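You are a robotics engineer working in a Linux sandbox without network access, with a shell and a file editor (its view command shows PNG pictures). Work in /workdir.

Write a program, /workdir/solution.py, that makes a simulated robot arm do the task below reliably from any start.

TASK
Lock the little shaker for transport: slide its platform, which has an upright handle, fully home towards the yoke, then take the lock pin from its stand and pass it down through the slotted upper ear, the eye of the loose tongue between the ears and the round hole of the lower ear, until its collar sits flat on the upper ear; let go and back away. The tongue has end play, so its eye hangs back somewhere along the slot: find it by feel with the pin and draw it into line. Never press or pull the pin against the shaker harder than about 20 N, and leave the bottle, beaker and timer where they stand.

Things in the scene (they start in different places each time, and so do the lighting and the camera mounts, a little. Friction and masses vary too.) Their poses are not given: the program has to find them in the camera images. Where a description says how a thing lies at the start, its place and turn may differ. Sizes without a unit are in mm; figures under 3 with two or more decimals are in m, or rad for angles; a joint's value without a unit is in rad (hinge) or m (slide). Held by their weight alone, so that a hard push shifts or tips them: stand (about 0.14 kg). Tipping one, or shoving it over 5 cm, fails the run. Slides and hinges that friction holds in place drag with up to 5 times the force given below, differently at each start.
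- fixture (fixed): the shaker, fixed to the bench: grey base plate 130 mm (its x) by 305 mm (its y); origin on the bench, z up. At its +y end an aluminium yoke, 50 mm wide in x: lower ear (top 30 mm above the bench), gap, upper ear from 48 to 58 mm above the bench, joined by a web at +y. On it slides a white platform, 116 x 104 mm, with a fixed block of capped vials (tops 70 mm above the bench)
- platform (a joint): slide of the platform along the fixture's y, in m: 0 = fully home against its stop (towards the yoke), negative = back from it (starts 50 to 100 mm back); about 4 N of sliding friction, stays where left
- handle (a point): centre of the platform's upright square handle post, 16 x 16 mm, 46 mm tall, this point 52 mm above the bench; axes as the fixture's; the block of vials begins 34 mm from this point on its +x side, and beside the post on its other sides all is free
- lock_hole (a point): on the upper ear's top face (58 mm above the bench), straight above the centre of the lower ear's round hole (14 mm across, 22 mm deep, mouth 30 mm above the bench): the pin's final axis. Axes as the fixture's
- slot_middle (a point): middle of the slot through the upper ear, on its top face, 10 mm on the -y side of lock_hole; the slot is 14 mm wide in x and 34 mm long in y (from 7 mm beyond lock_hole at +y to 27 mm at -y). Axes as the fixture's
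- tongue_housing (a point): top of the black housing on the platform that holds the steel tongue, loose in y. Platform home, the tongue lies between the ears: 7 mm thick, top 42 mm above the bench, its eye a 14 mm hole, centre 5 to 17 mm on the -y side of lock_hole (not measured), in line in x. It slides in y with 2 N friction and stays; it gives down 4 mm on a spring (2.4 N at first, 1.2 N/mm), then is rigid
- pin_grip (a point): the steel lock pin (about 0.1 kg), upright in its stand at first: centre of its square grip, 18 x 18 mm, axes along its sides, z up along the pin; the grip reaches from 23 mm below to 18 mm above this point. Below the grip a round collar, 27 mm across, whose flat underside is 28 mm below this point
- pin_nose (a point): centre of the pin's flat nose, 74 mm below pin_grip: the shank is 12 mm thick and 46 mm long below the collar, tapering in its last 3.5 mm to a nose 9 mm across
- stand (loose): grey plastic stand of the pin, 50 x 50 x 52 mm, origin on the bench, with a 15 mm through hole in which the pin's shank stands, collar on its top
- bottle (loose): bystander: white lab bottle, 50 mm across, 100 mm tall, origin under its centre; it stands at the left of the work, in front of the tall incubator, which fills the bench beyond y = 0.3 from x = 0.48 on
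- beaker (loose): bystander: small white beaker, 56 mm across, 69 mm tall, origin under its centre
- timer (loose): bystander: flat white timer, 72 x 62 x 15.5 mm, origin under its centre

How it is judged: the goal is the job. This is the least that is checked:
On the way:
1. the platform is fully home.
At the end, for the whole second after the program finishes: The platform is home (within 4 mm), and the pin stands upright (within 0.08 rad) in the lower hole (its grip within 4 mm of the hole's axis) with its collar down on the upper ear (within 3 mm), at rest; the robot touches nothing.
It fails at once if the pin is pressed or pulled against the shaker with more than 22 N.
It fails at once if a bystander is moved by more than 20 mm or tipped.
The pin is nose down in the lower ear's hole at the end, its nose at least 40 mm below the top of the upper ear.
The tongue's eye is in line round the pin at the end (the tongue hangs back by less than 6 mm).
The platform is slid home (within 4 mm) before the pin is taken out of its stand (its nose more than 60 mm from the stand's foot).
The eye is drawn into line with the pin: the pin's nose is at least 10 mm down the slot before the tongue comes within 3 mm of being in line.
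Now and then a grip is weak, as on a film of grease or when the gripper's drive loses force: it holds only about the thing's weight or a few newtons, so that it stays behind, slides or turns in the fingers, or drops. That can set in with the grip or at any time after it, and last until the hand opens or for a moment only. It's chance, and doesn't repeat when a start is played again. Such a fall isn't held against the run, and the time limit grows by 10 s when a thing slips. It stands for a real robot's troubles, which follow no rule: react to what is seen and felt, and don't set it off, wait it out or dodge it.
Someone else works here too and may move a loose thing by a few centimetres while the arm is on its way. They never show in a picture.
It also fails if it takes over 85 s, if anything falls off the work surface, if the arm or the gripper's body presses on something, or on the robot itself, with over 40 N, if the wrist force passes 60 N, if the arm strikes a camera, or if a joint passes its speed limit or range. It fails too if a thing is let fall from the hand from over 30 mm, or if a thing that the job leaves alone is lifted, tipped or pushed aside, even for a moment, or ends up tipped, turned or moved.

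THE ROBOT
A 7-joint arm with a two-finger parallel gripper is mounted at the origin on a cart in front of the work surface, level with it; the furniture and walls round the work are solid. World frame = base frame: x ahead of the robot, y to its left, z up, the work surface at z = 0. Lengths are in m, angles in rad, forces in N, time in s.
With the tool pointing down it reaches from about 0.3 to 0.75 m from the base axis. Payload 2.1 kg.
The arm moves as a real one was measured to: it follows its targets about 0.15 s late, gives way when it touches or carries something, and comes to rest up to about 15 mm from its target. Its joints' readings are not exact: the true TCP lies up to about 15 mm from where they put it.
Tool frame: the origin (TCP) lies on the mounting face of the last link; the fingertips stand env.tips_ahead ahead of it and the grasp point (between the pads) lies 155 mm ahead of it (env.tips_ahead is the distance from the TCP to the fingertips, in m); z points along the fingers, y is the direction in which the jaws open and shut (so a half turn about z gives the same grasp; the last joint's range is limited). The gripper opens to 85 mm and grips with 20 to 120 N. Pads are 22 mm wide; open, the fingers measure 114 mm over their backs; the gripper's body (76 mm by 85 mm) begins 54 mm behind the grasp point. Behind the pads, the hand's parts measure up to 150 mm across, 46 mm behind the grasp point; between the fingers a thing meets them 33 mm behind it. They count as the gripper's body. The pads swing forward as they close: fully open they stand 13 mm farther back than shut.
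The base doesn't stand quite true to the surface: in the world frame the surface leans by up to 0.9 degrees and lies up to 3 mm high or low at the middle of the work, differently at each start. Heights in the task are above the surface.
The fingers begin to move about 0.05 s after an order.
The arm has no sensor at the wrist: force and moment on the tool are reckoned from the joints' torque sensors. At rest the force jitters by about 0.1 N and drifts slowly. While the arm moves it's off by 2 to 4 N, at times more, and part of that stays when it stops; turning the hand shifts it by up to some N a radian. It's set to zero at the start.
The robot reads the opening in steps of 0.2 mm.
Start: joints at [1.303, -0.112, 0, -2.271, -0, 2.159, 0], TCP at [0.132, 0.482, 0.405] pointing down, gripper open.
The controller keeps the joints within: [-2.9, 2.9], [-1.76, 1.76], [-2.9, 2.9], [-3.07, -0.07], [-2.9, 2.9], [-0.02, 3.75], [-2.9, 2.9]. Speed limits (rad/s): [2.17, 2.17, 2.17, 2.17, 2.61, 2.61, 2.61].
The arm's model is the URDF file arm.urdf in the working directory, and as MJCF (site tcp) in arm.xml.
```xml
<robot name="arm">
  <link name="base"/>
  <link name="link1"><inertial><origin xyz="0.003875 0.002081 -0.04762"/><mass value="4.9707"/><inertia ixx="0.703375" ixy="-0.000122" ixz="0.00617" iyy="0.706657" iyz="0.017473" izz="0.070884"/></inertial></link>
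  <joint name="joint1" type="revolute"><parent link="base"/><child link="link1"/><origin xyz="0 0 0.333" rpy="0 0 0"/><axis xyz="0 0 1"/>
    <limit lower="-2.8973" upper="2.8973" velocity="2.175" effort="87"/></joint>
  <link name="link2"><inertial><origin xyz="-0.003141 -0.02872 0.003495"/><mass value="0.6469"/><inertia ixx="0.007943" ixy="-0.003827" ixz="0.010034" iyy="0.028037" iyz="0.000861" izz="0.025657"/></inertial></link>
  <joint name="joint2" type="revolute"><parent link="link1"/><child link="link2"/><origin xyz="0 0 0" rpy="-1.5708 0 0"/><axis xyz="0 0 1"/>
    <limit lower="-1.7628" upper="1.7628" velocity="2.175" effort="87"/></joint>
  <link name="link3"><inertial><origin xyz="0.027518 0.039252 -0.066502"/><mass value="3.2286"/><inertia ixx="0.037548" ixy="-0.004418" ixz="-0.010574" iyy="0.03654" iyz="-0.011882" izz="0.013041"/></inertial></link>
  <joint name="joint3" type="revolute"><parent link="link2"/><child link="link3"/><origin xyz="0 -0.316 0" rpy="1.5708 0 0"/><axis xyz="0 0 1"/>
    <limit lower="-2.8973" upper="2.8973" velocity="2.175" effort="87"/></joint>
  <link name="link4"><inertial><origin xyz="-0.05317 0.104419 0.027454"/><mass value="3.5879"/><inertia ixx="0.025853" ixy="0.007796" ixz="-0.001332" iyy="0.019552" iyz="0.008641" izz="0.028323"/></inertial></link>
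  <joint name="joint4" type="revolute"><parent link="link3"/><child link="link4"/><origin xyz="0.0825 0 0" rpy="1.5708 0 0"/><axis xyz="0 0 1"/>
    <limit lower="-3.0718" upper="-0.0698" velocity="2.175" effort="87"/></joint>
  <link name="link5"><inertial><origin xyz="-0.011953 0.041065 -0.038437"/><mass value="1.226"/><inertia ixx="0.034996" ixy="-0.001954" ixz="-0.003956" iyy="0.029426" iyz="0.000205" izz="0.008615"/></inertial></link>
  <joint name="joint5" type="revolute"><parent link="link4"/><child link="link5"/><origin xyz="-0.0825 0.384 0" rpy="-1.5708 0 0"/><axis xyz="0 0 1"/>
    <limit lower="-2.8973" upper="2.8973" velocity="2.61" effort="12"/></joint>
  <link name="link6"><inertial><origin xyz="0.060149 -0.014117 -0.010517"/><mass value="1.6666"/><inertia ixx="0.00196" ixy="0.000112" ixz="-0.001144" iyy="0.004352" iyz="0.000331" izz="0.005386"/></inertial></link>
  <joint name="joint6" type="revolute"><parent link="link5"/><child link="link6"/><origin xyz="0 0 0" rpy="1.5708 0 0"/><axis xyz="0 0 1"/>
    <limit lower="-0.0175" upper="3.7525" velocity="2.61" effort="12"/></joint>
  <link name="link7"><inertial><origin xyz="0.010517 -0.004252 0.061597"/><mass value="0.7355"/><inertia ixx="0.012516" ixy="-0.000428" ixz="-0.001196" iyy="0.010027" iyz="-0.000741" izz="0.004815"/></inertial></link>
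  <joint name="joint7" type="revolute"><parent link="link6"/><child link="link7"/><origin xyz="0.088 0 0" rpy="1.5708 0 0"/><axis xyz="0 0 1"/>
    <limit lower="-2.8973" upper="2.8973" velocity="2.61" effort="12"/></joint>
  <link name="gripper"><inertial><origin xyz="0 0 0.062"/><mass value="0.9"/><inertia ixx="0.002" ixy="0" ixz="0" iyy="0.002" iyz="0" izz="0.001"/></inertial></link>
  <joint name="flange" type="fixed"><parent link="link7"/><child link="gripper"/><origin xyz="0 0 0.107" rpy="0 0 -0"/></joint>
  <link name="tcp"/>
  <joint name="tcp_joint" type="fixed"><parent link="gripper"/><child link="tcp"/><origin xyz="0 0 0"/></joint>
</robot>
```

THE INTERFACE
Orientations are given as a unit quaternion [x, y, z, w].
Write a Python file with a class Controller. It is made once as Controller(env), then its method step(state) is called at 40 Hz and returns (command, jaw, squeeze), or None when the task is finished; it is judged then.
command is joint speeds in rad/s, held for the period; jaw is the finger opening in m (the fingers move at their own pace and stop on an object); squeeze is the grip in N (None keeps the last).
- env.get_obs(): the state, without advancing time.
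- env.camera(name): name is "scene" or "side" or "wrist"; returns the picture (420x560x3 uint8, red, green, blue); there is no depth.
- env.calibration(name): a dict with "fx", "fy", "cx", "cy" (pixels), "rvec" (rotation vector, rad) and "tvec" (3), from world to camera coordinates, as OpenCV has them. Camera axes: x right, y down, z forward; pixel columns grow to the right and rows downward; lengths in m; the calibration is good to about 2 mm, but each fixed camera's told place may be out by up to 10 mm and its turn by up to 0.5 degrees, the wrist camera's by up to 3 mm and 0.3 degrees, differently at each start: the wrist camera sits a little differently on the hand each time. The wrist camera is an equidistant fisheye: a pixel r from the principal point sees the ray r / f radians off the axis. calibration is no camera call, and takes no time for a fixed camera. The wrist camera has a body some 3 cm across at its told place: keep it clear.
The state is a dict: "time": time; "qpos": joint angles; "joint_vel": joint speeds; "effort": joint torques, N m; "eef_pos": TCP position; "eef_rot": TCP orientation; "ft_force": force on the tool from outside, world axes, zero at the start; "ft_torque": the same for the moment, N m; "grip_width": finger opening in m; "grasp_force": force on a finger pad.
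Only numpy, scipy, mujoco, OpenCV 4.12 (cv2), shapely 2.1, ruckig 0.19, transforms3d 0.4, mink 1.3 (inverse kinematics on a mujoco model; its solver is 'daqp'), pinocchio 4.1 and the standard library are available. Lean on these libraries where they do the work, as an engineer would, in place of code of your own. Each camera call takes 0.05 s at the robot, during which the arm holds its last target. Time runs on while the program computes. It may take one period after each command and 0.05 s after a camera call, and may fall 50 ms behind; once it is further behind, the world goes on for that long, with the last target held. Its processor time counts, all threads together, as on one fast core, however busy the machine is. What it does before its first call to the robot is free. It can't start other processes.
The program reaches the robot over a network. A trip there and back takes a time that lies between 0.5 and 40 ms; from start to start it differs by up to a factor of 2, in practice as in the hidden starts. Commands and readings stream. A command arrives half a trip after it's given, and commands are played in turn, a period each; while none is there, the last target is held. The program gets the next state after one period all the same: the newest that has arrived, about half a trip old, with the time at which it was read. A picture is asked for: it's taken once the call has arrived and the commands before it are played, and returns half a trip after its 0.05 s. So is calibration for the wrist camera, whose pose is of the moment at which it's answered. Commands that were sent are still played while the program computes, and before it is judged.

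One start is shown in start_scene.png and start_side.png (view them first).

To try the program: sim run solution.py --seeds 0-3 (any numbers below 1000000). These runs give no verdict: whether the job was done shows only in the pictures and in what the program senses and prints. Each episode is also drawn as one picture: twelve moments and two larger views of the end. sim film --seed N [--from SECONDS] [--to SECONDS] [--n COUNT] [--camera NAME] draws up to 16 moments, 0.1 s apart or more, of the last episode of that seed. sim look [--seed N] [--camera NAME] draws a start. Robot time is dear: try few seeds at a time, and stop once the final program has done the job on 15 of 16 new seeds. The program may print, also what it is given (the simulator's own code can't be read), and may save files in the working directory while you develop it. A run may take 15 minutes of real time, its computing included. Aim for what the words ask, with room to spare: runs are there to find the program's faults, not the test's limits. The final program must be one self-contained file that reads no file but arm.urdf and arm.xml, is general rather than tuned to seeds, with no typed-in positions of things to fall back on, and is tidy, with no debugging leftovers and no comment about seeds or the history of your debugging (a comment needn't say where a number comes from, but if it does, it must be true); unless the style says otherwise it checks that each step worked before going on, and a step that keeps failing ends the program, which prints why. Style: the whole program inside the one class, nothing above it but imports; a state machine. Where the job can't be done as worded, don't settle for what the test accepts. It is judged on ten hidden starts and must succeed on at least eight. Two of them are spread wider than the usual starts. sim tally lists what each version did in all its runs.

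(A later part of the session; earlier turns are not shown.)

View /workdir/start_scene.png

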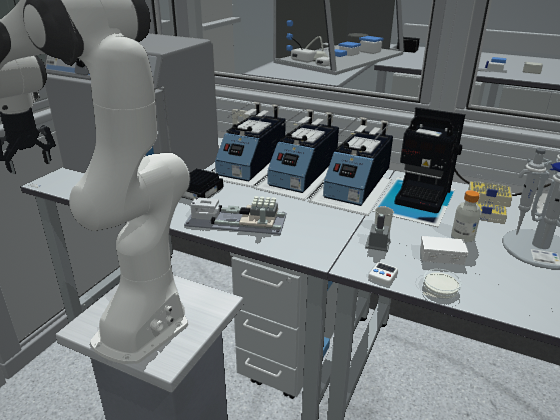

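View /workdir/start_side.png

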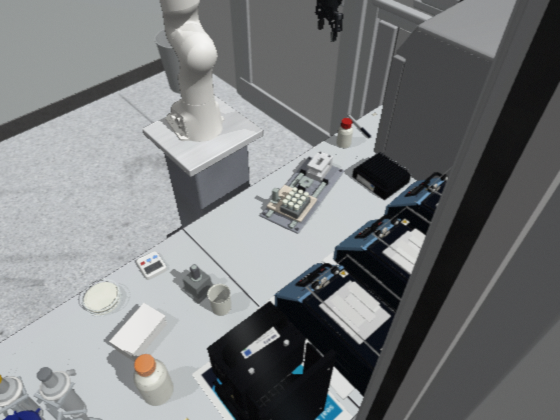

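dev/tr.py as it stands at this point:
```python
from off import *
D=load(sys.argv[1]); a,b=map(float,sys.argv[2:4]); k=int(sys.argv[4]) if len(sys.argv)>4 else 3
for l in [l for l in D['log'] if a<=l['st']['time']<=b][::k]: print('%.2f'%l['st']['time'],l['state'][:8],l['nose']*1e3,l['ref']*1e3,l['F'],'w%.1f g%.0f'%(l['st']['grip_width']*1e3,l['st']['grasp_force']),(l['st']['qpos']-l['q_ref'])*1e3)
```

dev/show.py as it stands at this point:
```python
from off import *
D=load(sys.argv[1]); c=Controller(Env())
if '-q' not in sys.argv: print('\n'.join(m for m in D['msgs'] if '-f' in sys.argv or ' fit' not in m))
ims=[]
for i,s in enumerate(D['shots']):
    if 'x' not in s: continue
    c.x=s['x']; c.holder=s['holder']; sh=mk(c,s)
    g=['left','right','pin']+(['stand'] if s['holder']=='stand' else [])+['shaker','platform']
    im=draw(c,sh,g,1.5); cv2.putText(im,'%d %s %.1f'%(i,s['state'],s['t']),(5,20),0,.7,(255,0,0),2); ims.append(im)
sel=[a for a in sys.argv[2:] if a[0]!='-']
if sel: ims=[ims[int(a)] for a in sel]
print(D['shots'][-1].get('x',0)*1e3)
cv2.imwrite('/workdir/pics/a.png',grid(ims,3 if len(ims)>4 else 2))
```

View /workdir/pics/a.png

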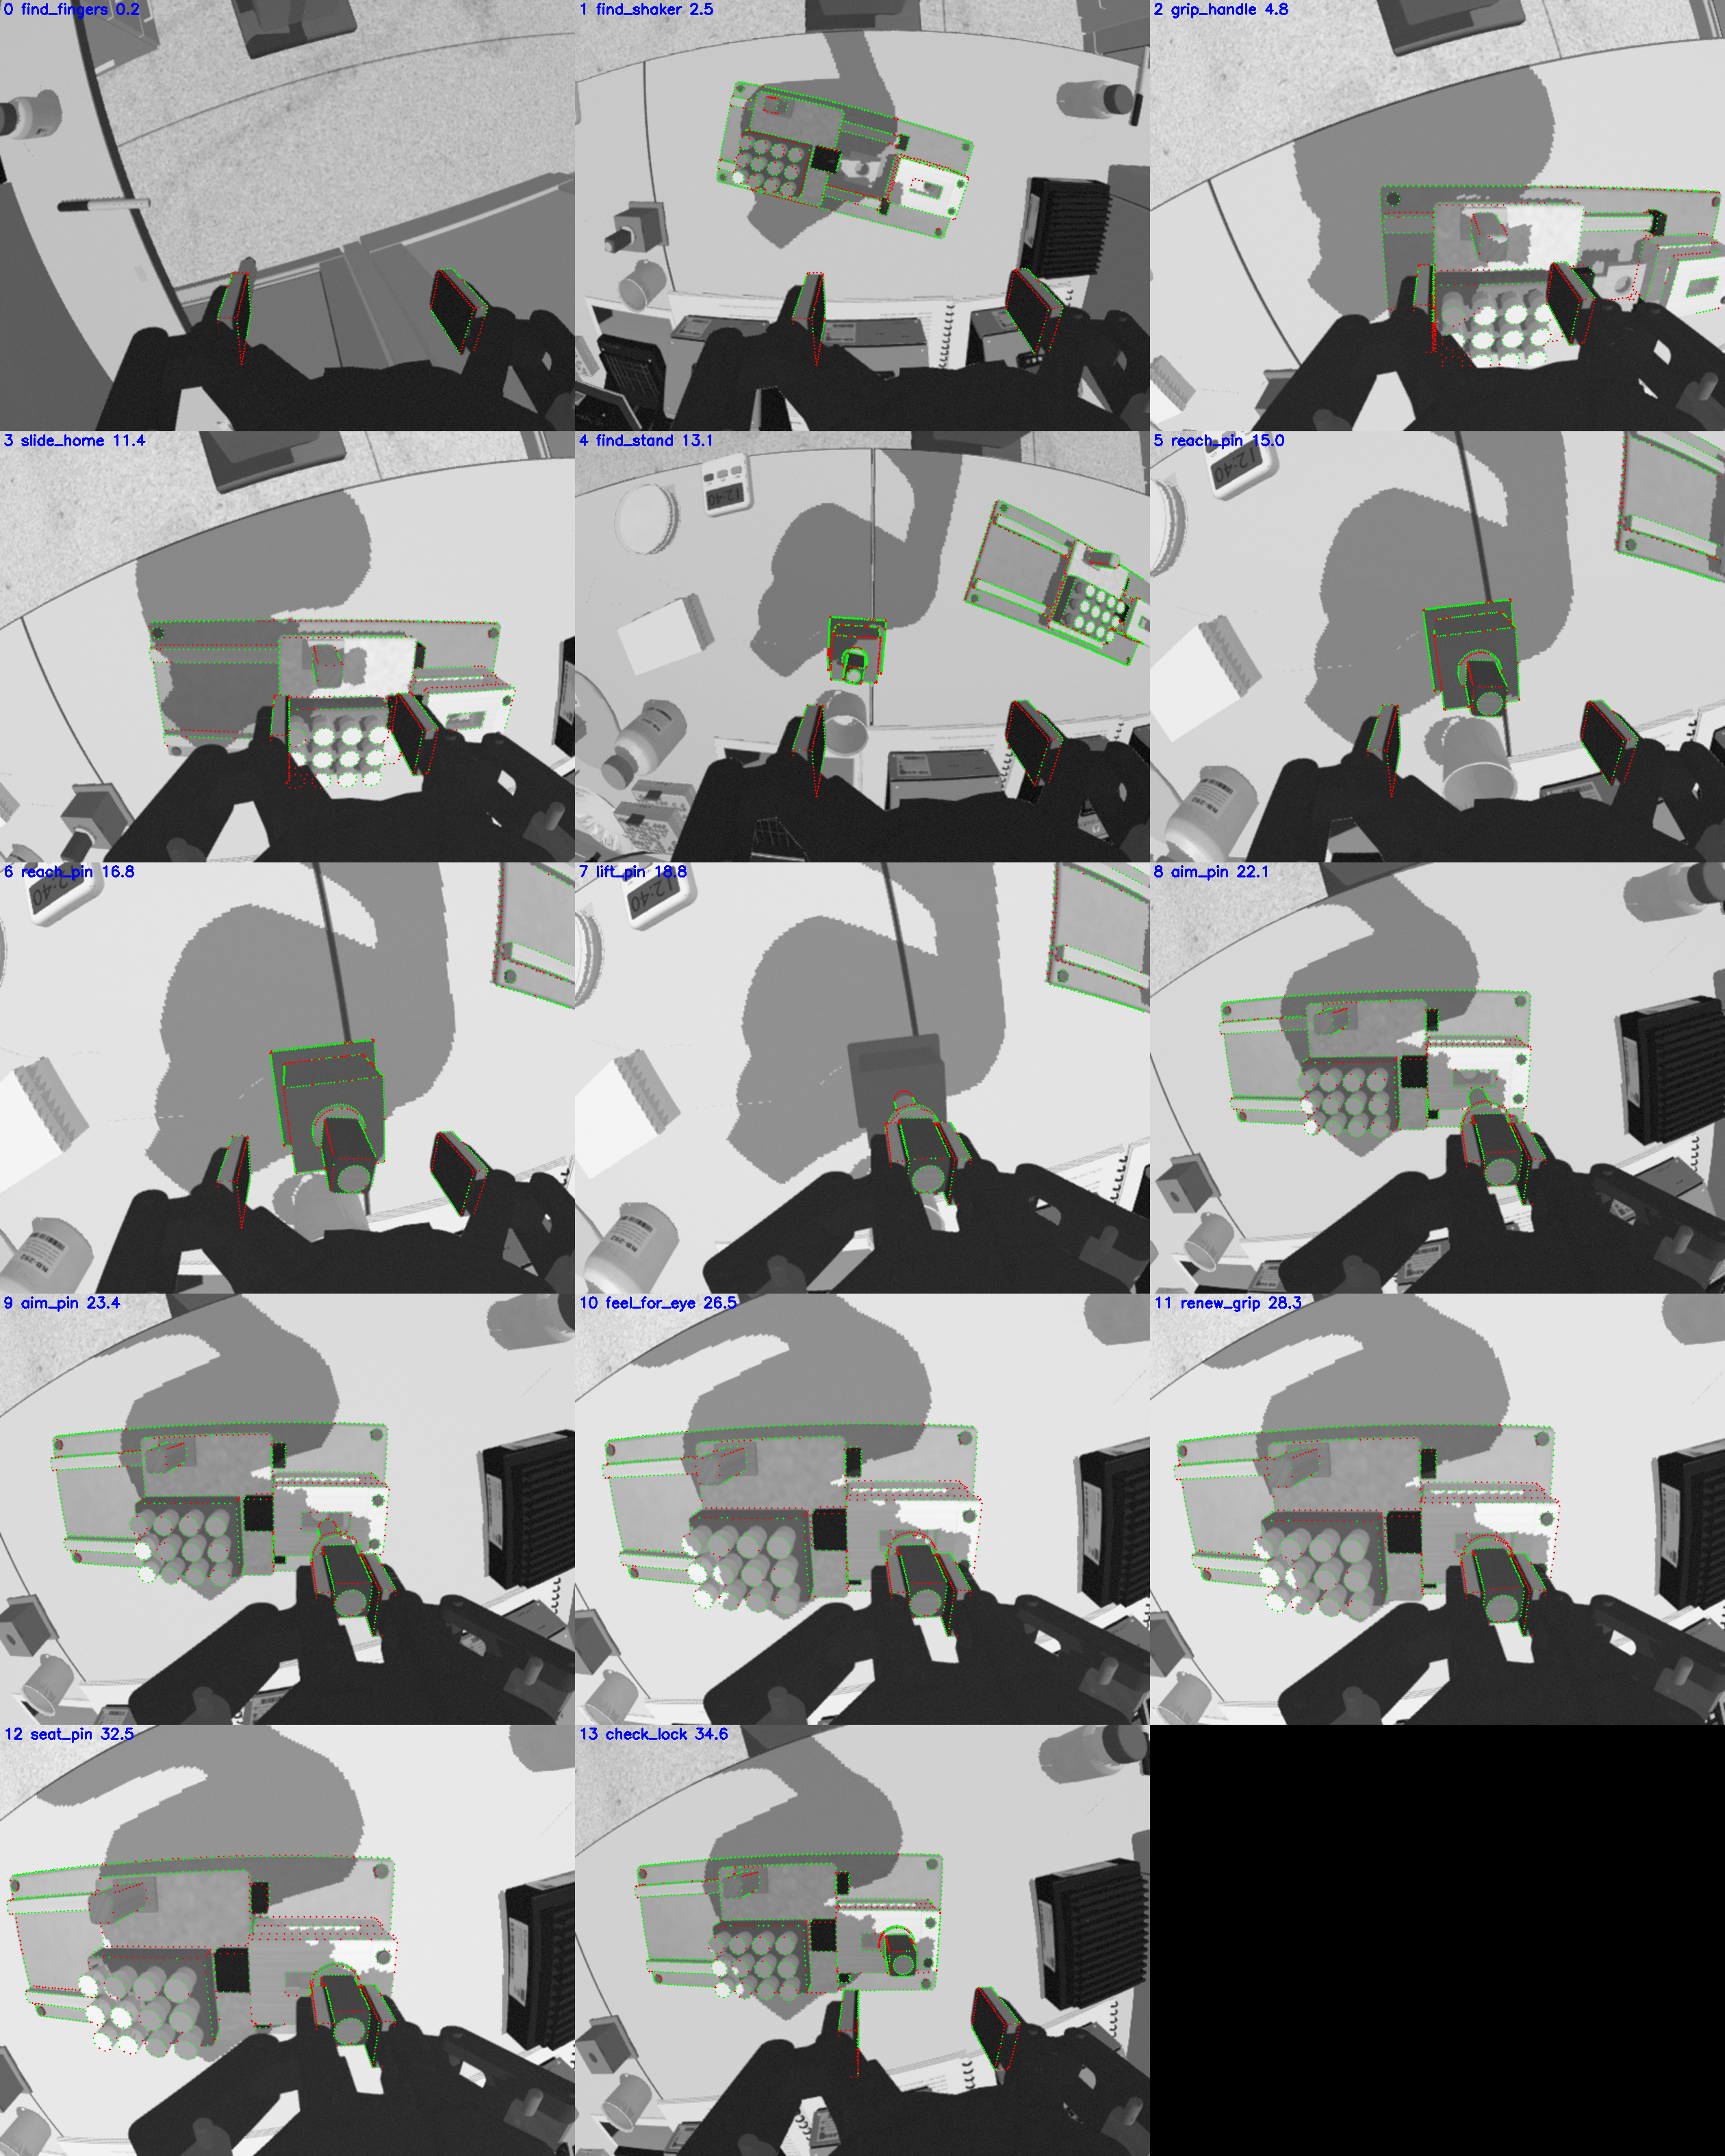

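```bash
cd /workdir; python dev/tr.py 1030 18.6 22.2 4 | cut -c1-110; python dev/tr.py 1030 31 32.6 3| cut -c1-110;  python dev/show.py 1627 -f 7 8 9 10 11 12 2>/dev/null| tail -32; python dev/tr.py 1627 25.5 31.2 5
```

View /workdir/pics/a.png

```text
18.61 lift_pin [ 155.4 -365.    34.7] [ 155.8 -365.2   35.4] [ 1.  -1.7 -2. ] w17.1 g70 [-0.1  0.4  0.4 -1.1 -
18.77 carry_pi [ 155.9 -365.    34.8] [ 156.2 -365.1   35.4] [ 0.8 -1.6 -2.3] w17.1 g70 [-0.1  0.5  0.4 -1.  -
18.88 carry_pi [ 156.  -364.9   34.8] [ 156.2 -365.1   36.7] [ 0.9 -1.7 -2.2] w17.1 g70 [-0.2  2.5  0.5 -1.3 -
18.98 carry_pi [ 156.2 -365.    35.4] [ 156.2 -365.1   41.2] [ 1.  -1.8 -2.8] w17.1 g70 [-0.1  8.7  0.5 -2.3 -
19.07 carry_pi [ 156.4 -365.    38.8] [ 156.2 -365.1   49.3] [ 1.5 -1.7 -3.2] w17.1 g70 [-0.1 16.2  0.5 -3.7 -
19.18 carry_pi [ 156.6 -365.    46.4] [ 156.2 -365.1   60.4] [ 0.5 -0.4 -3.3] w17.1 g70 [ 0.  21.1  0.5 -5.6 -
19.27 carry_pi [ 156.6 -364.8   57.8] [ 156.2 -365.1   72.4] [ 0.6 -0.  -2.9] w17.1 g70 [ 0.2 20.8  0.6 -7.6 -
19.38 carry_pi [ 156.3 -364.6   70.7] [ 156.2 -365.1   83.9] [-0.4 -1.4 -3.6] w17.1 g70 [ 0.2 17.2  0.6 -9.4  
19.48 carry_pi [ 155.9 -364.4   82.8] [ 156.2 -365.1   92.9] [ 0.6 -0.2 -2. ] w17.1 g70 [ 0.3 11.7  0.6 -9.6  
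19.57 carry_pi [ 155.6 -364.4   92.4] [ 156.2 -365.1   98.4] [ 1.2  0.7 -1.2] w17.1 g70 [ 0.1  5.7  0.7 -7.5  
19.68 carry_pi [ 155.5 -364.4   98.2] [ 156.2 -365.1  100.4] [ 0.4  0.5 -0.7] w17.1 g70 [-0.1  1.   0.7 -4.5  
19.77 carry_pi [ 155.6 -364.5  100.1] [ 156.2 -365.1  100.6] [ 0.4  0.2 -0.9] w17.1 g70 [-0.1 -0.7  0.6 -2.4  
19.88 carry_pi [ 155.6 -364.5   99.9] [ 155.8 -364.3  100.6] [ 0.4  0.1 -1.5] w17.1 g70 [-1.1  1.1  0.6  0.   
19.98 carry_pi [ 155.6 -364.4   99.9] [ 153.5 -359.1  100.6] [ 0.6 -0.1 -1.2] w17.1 g70 [-7.9 11.5  0.6 16.2  
20.07 carry_pi [ 154.3 -362.2  100. ] [ 148.2 -347.1  100.6] [ 1.1 -0.9 -1.2] w17.1 g70 [-21.2  30.4   0.6  45
20.18 carry_pi [ 149.9 -352.6   99.8] [ 140.  -328.4  100.6] [ 1.5 -2.2 -1.3] w17.1 g70 [-34.   46.8   0.4  70
20.27 carry_pi [ 142.2 -334.2   99.9] [ 130.1 -306.   100.5] [ 1.4 -2.8 -2.6] w17.1 g70 [-40.9  53.1   0.3  79
20.38 carry_pi [ 132.1 -310.1  100.3] [ 120.  -283.1  100.5] [ 0.9 -2.3 -1.9] w17.1 g70 [-40.6  48.3   0.2  72
20.48 carry_pi [ 121.3 -286.   100.8] [ 109.9 -260.2  100.4] [ 1.5 -0.3 -2.3] w17.1 g70 [-40.2  41.9   0.   62
20.57 carry_pi [ 110.9 -263.8  100.8] [  99.8 -237.4  100.4] [ 1.  -1.  -1.8] w17.0 g70 [-43.   37.8  -0.1  56
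20.68 carry_pi [ 100.8 -242.   100.4] [  89.8 -214.5  100.4] [ 1.2 -1.5 -2.2] w17.8 g13 [-46.3  35.2  -0.3  50
20.77 carry_pi [  90.9 -219.2  100.1] [  79.7 -191.6  100.3] [ 0.3 -1.3 -1.2] w16.8 g66 [-48.5  32.9  -0.3  45
20.88 carry_pi [  80.9 -196.1   99.8] [  69.6 -168.7  100.3] [ 0.6 -1.7 -1.7] w16.8 g74 [-49.8  30.4  -0.3  40
20.98 carry_pi [  70.9 -173.1   99.8] [  59.5 -145.9  100.2] [ 0.7 -1.  -1.9] w16.8 g74 [-51.   27.5  -0.1  36
21.07 carry_pi [  60.8 -150.3   99.8] [  49.4 -123.   100.2] [ 0.5 -1.8 -1.6] w16.8 g74 [-52.4  24.   -0.2  31
21.18 carry_pi [  50.8 -127.6   99.8] [  39.3 -100.1  100.2] [ 0.5 -1.6 -1.3] w16.8 g74 [-53.8  20.5  -0.3  26
21.27 carry_pi [  40.7 -104.8   99.7] [ 29.2 -77.2 100.1] [ 0.7 -1.4 -1.6] w16.8 g74 [-54.9  16.9  -0.4  21.1 
21.38 carry_pi [ 30.7 -82.   99.6] [ 19.2 -54.5 100.1] [ 1.  -1.8 -0.9] w16.8 g74 [-55.7  13.3  -0.3  16.    0
21.48 carry_pi [ 20.7 -59.2  99.5] [ 10.2 -34.2 100. ] [ 0.  -1.2 -2.5] w16.8 g74 [-51.1   9.1  -0.2  10.4  -0
21.57 carry_pi [ 11.2 -37.4  99.5] [  4. -20. 100.] [ 0.8 -0.6 -2.4] w16.8 g74 [-35.8   5.   -0.1   5.   -0.1 
21.68 carry_pi [  4.1 -21.3  99.4] [  0.8 -12.7 100. ] [ 0.1  0.1 -2.6] w16.8 g74 [-17.5   2.6   0.    1.9  -0
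21.77 carry_pi [  0.5 -13.3  99.4] [  0. -11. 100.] [ 0.4  0.8 -2. ] w16.8 g74 [-4.5  1.6  0.3  0.7 -0.2 -1.  
21.88 aim_pin [ -0.  -11.9  99.4] [  0. -11. 100.] [ 0.9 -0.5 -1.6] w16.8 g74 [-1.8  1.4  0.2  0.4 -0.2 -0.9  
21.98 aim_pin [  0.2 -12.4  99.5] [  0. -11. 100.] [ 0.9 -1.1 -1.5] w16.8 g74 [-1.8  1.2 -0.7  0.4 -0.2 -0.9  
31.00 draw_eye [ 0.1  0.1 31.5] [ 0.2 -0.2 31.5] [ 1.2 -2.6 -1.6] w17.0 g69 [ 0.5  0.1 -0.   0.1 -0.   0.   0.
31.07 seat_pin [ 0.1  0.  31.5] [ 0.2 -0.2 31.4] [-0.7  0.5  0.1] w17.8 g11 [ 0.6 -0.1 -0.2  0.2 -0.  -0.2  0.
31.15 seat_pin [ 0.2 -0.  31.5] [ 0.2 -0.2 30.5] [-0.6  1.3  0.8] w17.8 g8 [ 0.6 -1.9 -0.3  0.5 -0.  -2.4  0.9
31.23 seat_pin [ 0.  -0.1 31.2] [ 0.2 -0.2 29.1] [-0.1  1.5  0.7] w16.6 g74 [ 0.6 -4.  -0.3  1.  -0.1 -5.5  1.
31.30 seat_pin [-0.2 -0.2 29.7] [ 0.2 -0.2 27.8] [0.1 1.9 0.4] w16.6 g74 [ 0.5 -4.  -0.3  1.  -0.1 -6.2  1. ]
31.38 seat_pin [-0.3 -0.3 27.7] [ 0.2 -0.2 26.4] [-0.2  1.7  0.3] w16.6 g74 [ 0.5 -2.9 -0.3  0.5 -0.2 -4.9  1.
31.45 seat_pin [-0.4 -0.4 25.9] [ 0.2 -0.2 25.1] [-0.2  1.8  0.1] w16.6 g74 [ 0.4 -2.  -0.2  0.3 -0.2 -4.   1.
31.52 seat_pin [-0.3 -0.3 24.5] [ 0.2 -0.2 23.7] [-0.5  2.   0.2] w16.6 g74 [ 0.4 -1.8 -0.3  0.4 -0.3 -3.7  1.
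31.60 seat_pin [-0.2 -0.3 23.3] [ 0.2 -0.2 22.4] [-0.8  1.9  0.4] w16.6 g74 [ 0.4 -2.  -0.3  0.4 -0.4 -3.6  1.
31.68 seat_pin [-0.2 -0.3 22.1] [ 0.2 -0.2 21. ] [-0.7  1.9  0.5] w16.6 g74 [ 0.3 -2.5 -0.2  0.1 -0.4 -3.6  0.
31.75 seat_pin [-0.2 -0.4 20.8] [ 0.2 -0.2 19.7] [-0.8  2.1  0.6] w16.6 g74 [ 0.3 -3.  -0.2 -0.3 -0.5 -3.4  0.
31.82 seat_pin [-0.3 -0.4 19.5] [ 0.2 -0.2 18.3] [-0.7  2.1  0.7] w16.6 g74 [ 0.3 -3.3 -0.2 -0.8 -0.5 -3.1  0.
31.90 seat_pin [ 0.2 -0.2 19.4] [ 0.2 -0.2 17. ] [-1.3  1.4  4.6] w16.6 g75 [ 0.2 -5.7 -0.2 -0.6 -0.6 -3.9  0.
31.98 seat_pin [ 0.2 -0.2 19.4] [ 0.2 -0.2 15.6] [-1.2  1.5  4.5] w16.6 g75 [ 0.2 -8.6 -0.2 -0.4 -0.6 -6.9  0.
32.05 seat_pin [ 0.3 -0.2 19.4] [ 0.2 -0.2 14.3] [-1.4  1.3  5.5] w16.6 g75 [  0.2 -11.4  -0.2  -0.1  -0.7 -10
32.12 seat_pin [ 0.3 -0.2 19.4] [ 0.2 -0.2 12.9] [-1.5  1.2  6.7] w16.6 g75 [  0.1 -14.2  -0.2   0.1  -0.7 -12
32.20 seat_pin [ 0.4 -0.2 19.3] [ 0.3 -0.2 19.3] [-1.9  0.7  8.2] w16.6 g75 [-0.   0.  -0.  -0.   0.   0.1 -0.
32.27 seat_pin [ 0.5 -0.1 19.5] [ 0.3 -0.2 19.3] [-1.4  0.9  4.9] w16.6 g74 [-0.  -0.2 -0.   0.1  0.   0.1 -0.
32.35 seat_pin [ 0.5 -0.1 19.5] [ 0.3 -0.2 19.3] [-0.5  1.4  0.7] w16.6 g74 [ 0.  -0.2 -0.   0.1  0.   0.1 -0.
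32.42 seat_pin [ 0.5 -0.1 19.5] [ 0.3 -0.2 19.3] [-0.4  1.5  0.7] w16.6 g74 [ 0.  -0.2 -0.   0.1 -0.   0.1 -0.
16.5   fit 6 ('stand', 'pin') 3 0.63 [ 528.7   -4.3   47.8    0.4  515.4 -371.3 -660.1    0.3    0.3   -0.     0.1   -0.4   36.5]
16.5   fit 6 ('stand', 'pin') 3 0.14 [ 528.6   -4.4   47.6    0.4  538.5 -378.6 -651.2   -1.5    0.8   -0.    -0.     0.2  327.9]
16.5 >> ('lift_pin',)
18.4   fit 7 ('pin',) 1.5 0.56 [ 528.7   -4.4   47.8    0.4  515.4 -371.2 -660.1    0.5   -0.    -3.7    0.    -3.3   -0.3]
18.4   fit 7 ('pin',) 4 0.57 [ 528.7   -4.4   47.9    0.4  515.4 -371.2 -660.1    0.7    0.1   -3.9    1.4  -10.5   -0.6]
18.4 >> ('carry_pin',)
21.4 >> ('aim_pin',)
21.6   fit 8 ('shaker', 'platform') 2 0.69 [ 529.    -4.4   47.     0.4  515.5 -371.3 -660.5    0.5   -0.    -3.7    0.1   -3.3   -0.3]
21.6   fit 8 ('shaker', 'platform') 6 0.69 [ 529.    -4.4   47.     0.4  515.5 -371.3 -660.5    0.5   -0.    -3.7    0.1   -3.3   -0.3]
21.6   fit 8 ('pin',) 1.5 0.62 [ 529.1   -4.4   47.     0.4  515.6 -371.3 -660.5    0.5   -0.    -3.7   -0.3   -1.6   -0.6]
21.6   fit 8 ('pin',) 4 0.63 [ 529.    -4.4   47.     0.4  515.5 -371.3 -660.5    0.5   -0.    -3.8   -0.9    0.7   -1.1]
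23.0   fit 9 ('shaker', 'platform') 2 0.69 [ 529.3   -4.6   46.4    0.4  515.7 -371.3 -660.7    0.5   -0.    -3.7   -0.2   -1.7   -0.6]
23.0   fit 9 ('shaker', 'platform') 6 0.69 [ 529.3   -4.6   46.4    0.4  515.7 -371.3 -660.7    0.5   -0.    -3.7   -0.2   -1.7   -0.6]
23.0   fit 9 ('pin',) 1.5 0.63 [ 529.4   -4.6   46.4    0.4  515.7 -371.3 -660.7    0.5   -0.    -3.7   -0.4   -0.7   -0.9]
23.0   fit 9 ('pin',) 4 0.63 [ 529.3   -4.6   46.4    0.4  515.7 -371.3 -660.7    0.6    0.    -3.9   -0.9    2.6   -1.4]
23.6 >> ('feel_for_eye',)
25.7   stop nose [  0.5 -10.6  31.8] F [-0.3  0.5  0.5]
26.1   fit 10 ('pin',) 1.5 0.51 [ 529.4   -4.6   46.4    0.4  515.7 -371.3 -660.7    0.5   -0.    -3.7   -0.3   -1.1   -1.1]
26.1   fit 10 ('pin',) 4 0.51 [ 529.4   -4.6   46.4    0.4  515.7 -371.3 -660.7    0.4   -0.    -3.5   -0.3   -5.5   -1.6]
26.1 >> ('draw_eye',)
28.0   stop nose [ 1.  -0.2 31.5] F [-1.2 -4.  -0.5]
28.2 >> ('seat_pin',)
30.1   stop nose [ 2.3 -0.2  9.8] F [1.2 2.9 5.8]
30.5   fit 11 ('pin',) 1.5 0.4 [ 529.4   -4.6   46.4    0.4  515.7 -371.3 -660.7    0.5    0.    -3.6   -0.4   -1.1   -0.9]
30.5   fit 11 ('pin',) 4 0.56 [ 529.4   -4.6   46.4    0.4  515.7 -371.3 -660.7   -0.6   -0.2   -0.5   -0.1   -0.7   -0.9]
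30.5 >> ('check_lock',)
32.2   fit 12 ('shaker', 'platform') 2 0.7 [ 529.5   -4.5   46.4    0.4  515.7 -371.3 -660.8   -0.6   -0.2   -0.5    0.    -0.5   -0.9]
32.2   fit 12 ('shaker', 'platform') 6 0.7 [ 529.5   -4.5   46.4    0.4  515.7 -371.3 -660.8   -0.6   -0.2   -0.5    0.    -0.5   -0.9]
32.2   fit 12 ('pin',) 3 0.55 [ 529.5   -4.5   46.3    0.4  515.7 -371.3 -660.8   -0.    -1.     1.1    0.3    0.1   71. ]
32.2 >> ('done',)
[   2.7   -4.8   -0.1  -12.1   17.3   -8.1   24.4   -1.3    0.6    1.     2.     1.2   -0.6   -0.7    0.4  -17.7  529.5   -4.5   46.3    0.4  515.7 -371.3 -660.8   -0.    -1.     1.1    0.3    0.1
   71. ]
25.52 feel_for [  0.5 -10.6  34.4] [ -0.  -11.   32.2] [-0.2  0.9  0.4] w17.6 g29 [ 0.2 -4.4  0.8  0.7 -0.6 -4.  -0.1]
25.64 feel_for [  0.5 -10.6  32.3] [ -0.  -11.   30.8] [-0.1  0.8 -0. ] w17.6 g29 [ 0.2 -2.7  0.7  0.8 -0.6 -2.5 -0.2]
25.77 feel_for [  0.5 -10.6  31.2] [  0.5 -10.6  31.8] [-0.2  0.8  0.6] w17.6 g29 [ 0.   1.5 -0.  -0.   0.   1.3  0. ]
25.89 feel_for [  0.5 -10.6  31. ] [  0.5 -10.6  31.8] [-0.3  0.2  0.3] w17.6 g29 [-0.   1.8 -0.   0.   0.   1.7  0. ]
26.08 draw_eye [  0.5 -10.6  31. ] [  0.5 -10.6  31.8] [-0.2  0.4  0.1] w17.6 g29 [-0.   1.8  0.  -0.  -0.   1.7 -0. ]
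26.21 draw_eye [  0.6 -10.6  31.1] [  0.4 -10.6  31.7] [-0.1  0.4  0.1] w17.6 g29 [-0.1  1.7  0.2  0.1 -0.2  1.9 -0.3]
26.33 draw_eye [  0.7 -10.6  31.4] [  0.  -10.6  31.5] [-0.3  0.5 -0.2] w17.6 g29 [-0.1  0.8  0.3  0.3 -0.4  2.2 -0.7]
26.46 draw_eye [  0.7 -10.6  31.6] [  0.  -10.3  31.5] [-0.1  0.4  0.1] w17.6 g29 [-0.7  0.4  0.4  0.4 -0.4  1.7  0.5]
26.58 draw_eye [  0.7 -10.5  31.6] [ 0.  -9.1 31.5] [-0.2 -0.   0. ] w17.6 g29 [-2.8  0.6  0.4  0.7 -0.4  1.6 -1.7]
26.71 draw_eye [ 0.8 -8.9 31.6] [-0.  -7.8 31.5] [ 0.  -0.3 -0.2] w17.6 g29 [-2.2  0.8  0.5  1.  -0.3  1.4 -0.8]
26.83 draw_eye [ 0.8 -8.1 31.6] [-0.  -6.6 31.5] [-0.3 -2.  -0.3] w17.6 g29 [-3.1  1.   0.4  1.4 -0.3  1.2 -1.2]
26.96 draw_eye [ 0.8 -8.  31.6] [-0.  -5.3 31.5] [-0.1 -2.6 -0.4] w17.6 g29 [-5.3  1.2  0.4  1.7 -0.3  1.  -3. ]
27.08 draw_eye [ 0.8 -7.5 31.6] [-0.  -4.1 31.5] [-0.1 -3.1 -0.4] w17.6 g29 [-6.8  1.4  0.4  2.  -0.2  0.7 -4.2]
27.21 draw_eye [ 0.8 -5.9 31.6] [-0.  -2.9 31.5] [-0.  -3.5 -0.6] w17.6 g29 [-6.1  1.6  0.5  2.3 -0.1  0.3 -3.9]
27.33 draw_eye [ 0.8 -3.7 31.5] [-0.  -2.  31.5] [-0.7 -3.6 -0.5] w17.6 g29 [-3.7  1.7  0.5  2.5 -0.1 -0.2 -2.3]
27.46 draw_eye [ 0.9 -2.2 31.5] [-0.  -1.5 31.5] [-1.2 -3.4 -0.7] w17.6 g29 [-1.9  1.8  0.5  2.6 -0.1 -0.3 -0.9]
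27.58 draw_eye [ 0.9 -1.6 31.5] [-0.  -1.1 31.5] [-1.3 -3.2 -0.7] w17.6 g29 [-1.4  1.8  0.5  2.6 -0.1 -0.4 -0.8]
27.71 draw_eye [ 0.9 -1.4 31.5] [-0.  -0.7 31.5] [-1.2 -3.6 -0.7] w17.6 g29 [-1.6  1.9  0.6  2.7 -0.  -0.4 -1.1]
27.83 draw_eye [ 0.9 -0.9 31.5] [-0.  -0.4 31.5] [-1.4 -3.8 -0.8] w17.6 g29 [-1.6  1.9  0.6  2.8 -0.  -0.4 -1.1]
27.96 draw_eye [ 1.  -0.4 31.5] [-0.   0.  31.5] [-1.3 -4.1 -0.3] w17.6 g29 [-1.3  1.9  0.5  2.9  0.  -0.4 -0.9]
28.08 draw_eye [ 1.   0.  31.5] [ 1.  -0.2 31.5] [-1.5 -4.  -0.5] w17.6 g29 [ 0.4  0.  -0.1 -0.   0.  -0.   0.3]
28.21 seat_pin [ 1.  -0.  31.5] [ 1.  -0.2 31.2] [ 0.2  0.7 -0.1] w17.6 g29 [ 0.6 -0.6 -0.3  0.1  0.  -0.7  0.6]
28.33 seat_pin [ 1.  -0.  31.4] [ 1.  -0.2 29.2] [0.2 0.9 0. ] w17.6 g29 [ 0.5 -4.8 -0.2  0.5 -0.  -5.3  0.6]
28.46 seat_pin [ 1.1 -0.  29.6] [ 1.  -0.2 26.9] [0.5 1.6 0.1] w17.6 g29 [ 0.4 -5.6 -0.1  1.  -0.  -6.7  0.6]
28.58 seat_pin [ 1.1 -0.  27.1] [ 1.  -0.2 24.7] [0.8 1.9 0.3] w17.6 g29 [ 0.4 -4.7 -0.1  1.4 -0.1 -6.6  0.7]
28.71 seat_pin [ 1.1 -0.  24.7] [ 1.  -0.2 22.4] [0.9 2.4 0.8] w17.6 g29 [ 0.3 -4.6 -0.   1.1 -0.1 -6.2  0.7]
28.83 seat_pin [ 1.1 -0.  22.6] [ 1.  -0.2 20.2] [1.1 2.7 0.7] w17.6 g29 [ 0.3 -5.2  0.   0.6 -0.1 -5.8  0.7]
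28.96 seat_pin [ 1.1 -0.1 20.5] [ 1.  -0.2 17.9] [1.2 2.4 0.6] w17.6 g29 [ 0.2 -5.4  0.   0.7 -0.1 -6.1  0.7]
29.08 seat_pin [ 1.1 -0.1 18.3] [ 1.  -0.2 15.7] [1.2 2.4 0.9] w17.6 g29 [ 0.2 -5.4  0.   0.9 -0.1 -6.4  0.7]
29.21 seat_pin [ 1.1 -0.1 16. ] [ 1.  -0.2 14. ] [0.8 3.  0.7] w17.6 g29 [ 0.2 -4.   0.   1.1 -0.1 -5.4  0.7]
29.33 seat_pin [ 1.1 -0.1 14.1] [ 1.  -0.2 12.6] [0.2 2.6 1. ] w17.6 g29 [ 0.2 -2.7  0.   1.2 -0.1 -4.4  0.7]
29.46 seat_pin [ 1.1 -0.1 12.9] [ 1.  -0.2 11.2] [0.7 2.8 1.4] w17.6 g29 [ 0.1 -3.1  0.   1.3 -0.1 -5.   0.7]
29.58 seat_pin [ 1.4 -0.2 11.8] [ 1.  -0.2  9.8] [0.8 2.6 3.7] w17.6 g29 [ 0.1 -3.7 -0.1  1.3 -0.1 -4.8  0.7]
29.71 seat_pin [ 1.5 -0.2 11.8] [ 1.  -0.2  8.5] [0.7 3.  3.7] w17.6 g29 [ 0.1 -6.7 -0.   1.3 -0.1 -7.3  0.7]
29.83 seat_pin [ 1.8 -0.2 11.7] [ 1.  -0.2  7.1] [0.3 3.2 4.7] w17.6 g29 [ 0.1 -9.3 -0.   1.3 -0.2 -9.2  0.7]
29.96 seat_pin [ 2.2 -0.2 11.3] [ 1.  -0.2  5.7] [0.5 3.4 5.4] w17.6 g29 [  0.1 -11.3  -0.    1.4  -0.2 -10.2   0.7]
30.08 seat_pin [ 2.5 -0.2 10.3] [ 1.  -0.2  4.3] [1.1 3.5 5.8] w17.6 g29 [  0.1 -12.   -0.    1.4  -0.2 -10.    0.4]
30.21 seat_pin [ 2.3 -0.2  9.2] [ 2.3 -0.2  9.8] [1.4 2.7 5.9] w17.6 g29 [ 0.   1.8  0.   0.9  0.   0.  -0. ]
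30.33 seat_pin [ 2.4 -0.2  9.1] [ 2.3 -0.2  9.8] [1.2 2.8 1.4] w17.6 g28 [ 0.   2.1  0.   1.3  0.   0.  -0. ]
30.52 check_lo [ 1.3 -0.3 12.3] [ 1.2 -0.4 13. ] [1.4 2.8 1.3] w17.6 g28 [ 0.   2.1  0.   1.3 -0.   0.   0. ]
30.65 check_lo [ 1.6 -0.4 12.5] [ 1.2 -0.4 13. ] [1.4 3.8 2.5] w24.7 g0 [ 0.   2.  -0.   1.3 -0.   1.1 -0. ]
30.77 check_lo [ 2.1 -0.4 12.6] [ 1.2 -0.4 13. ] [1.3 3.7 2.6] w43.4 g0 [ 0.   2.   0.   1.2  0.   2.5 -0. ]
30.90 check_lo [ 2.8 -0.4 13. ] [ 1.2 -0.4 13. ] [1.2 3.7 2.7] w55.0 g0 [ 0.   2.   0.   2.4 -0.   2.5 -0. ]
31.02 check_lo [ 3.3 -0.3 87.7] [ 1.6 -0.2 88. ] [1.2 3.8 2.7] w55.0 g0 [-0.   3.2  0.   3.  -0.   3.6 -0. ]
31.15 check_lo [ 3.  -0.2 88.2] [ 1.6 -0.2 93. ] [1.4 3.7 2.1] w55.0 g0 [ 0.  13.   0.   2.5  0.  12.9 -0. ]
```

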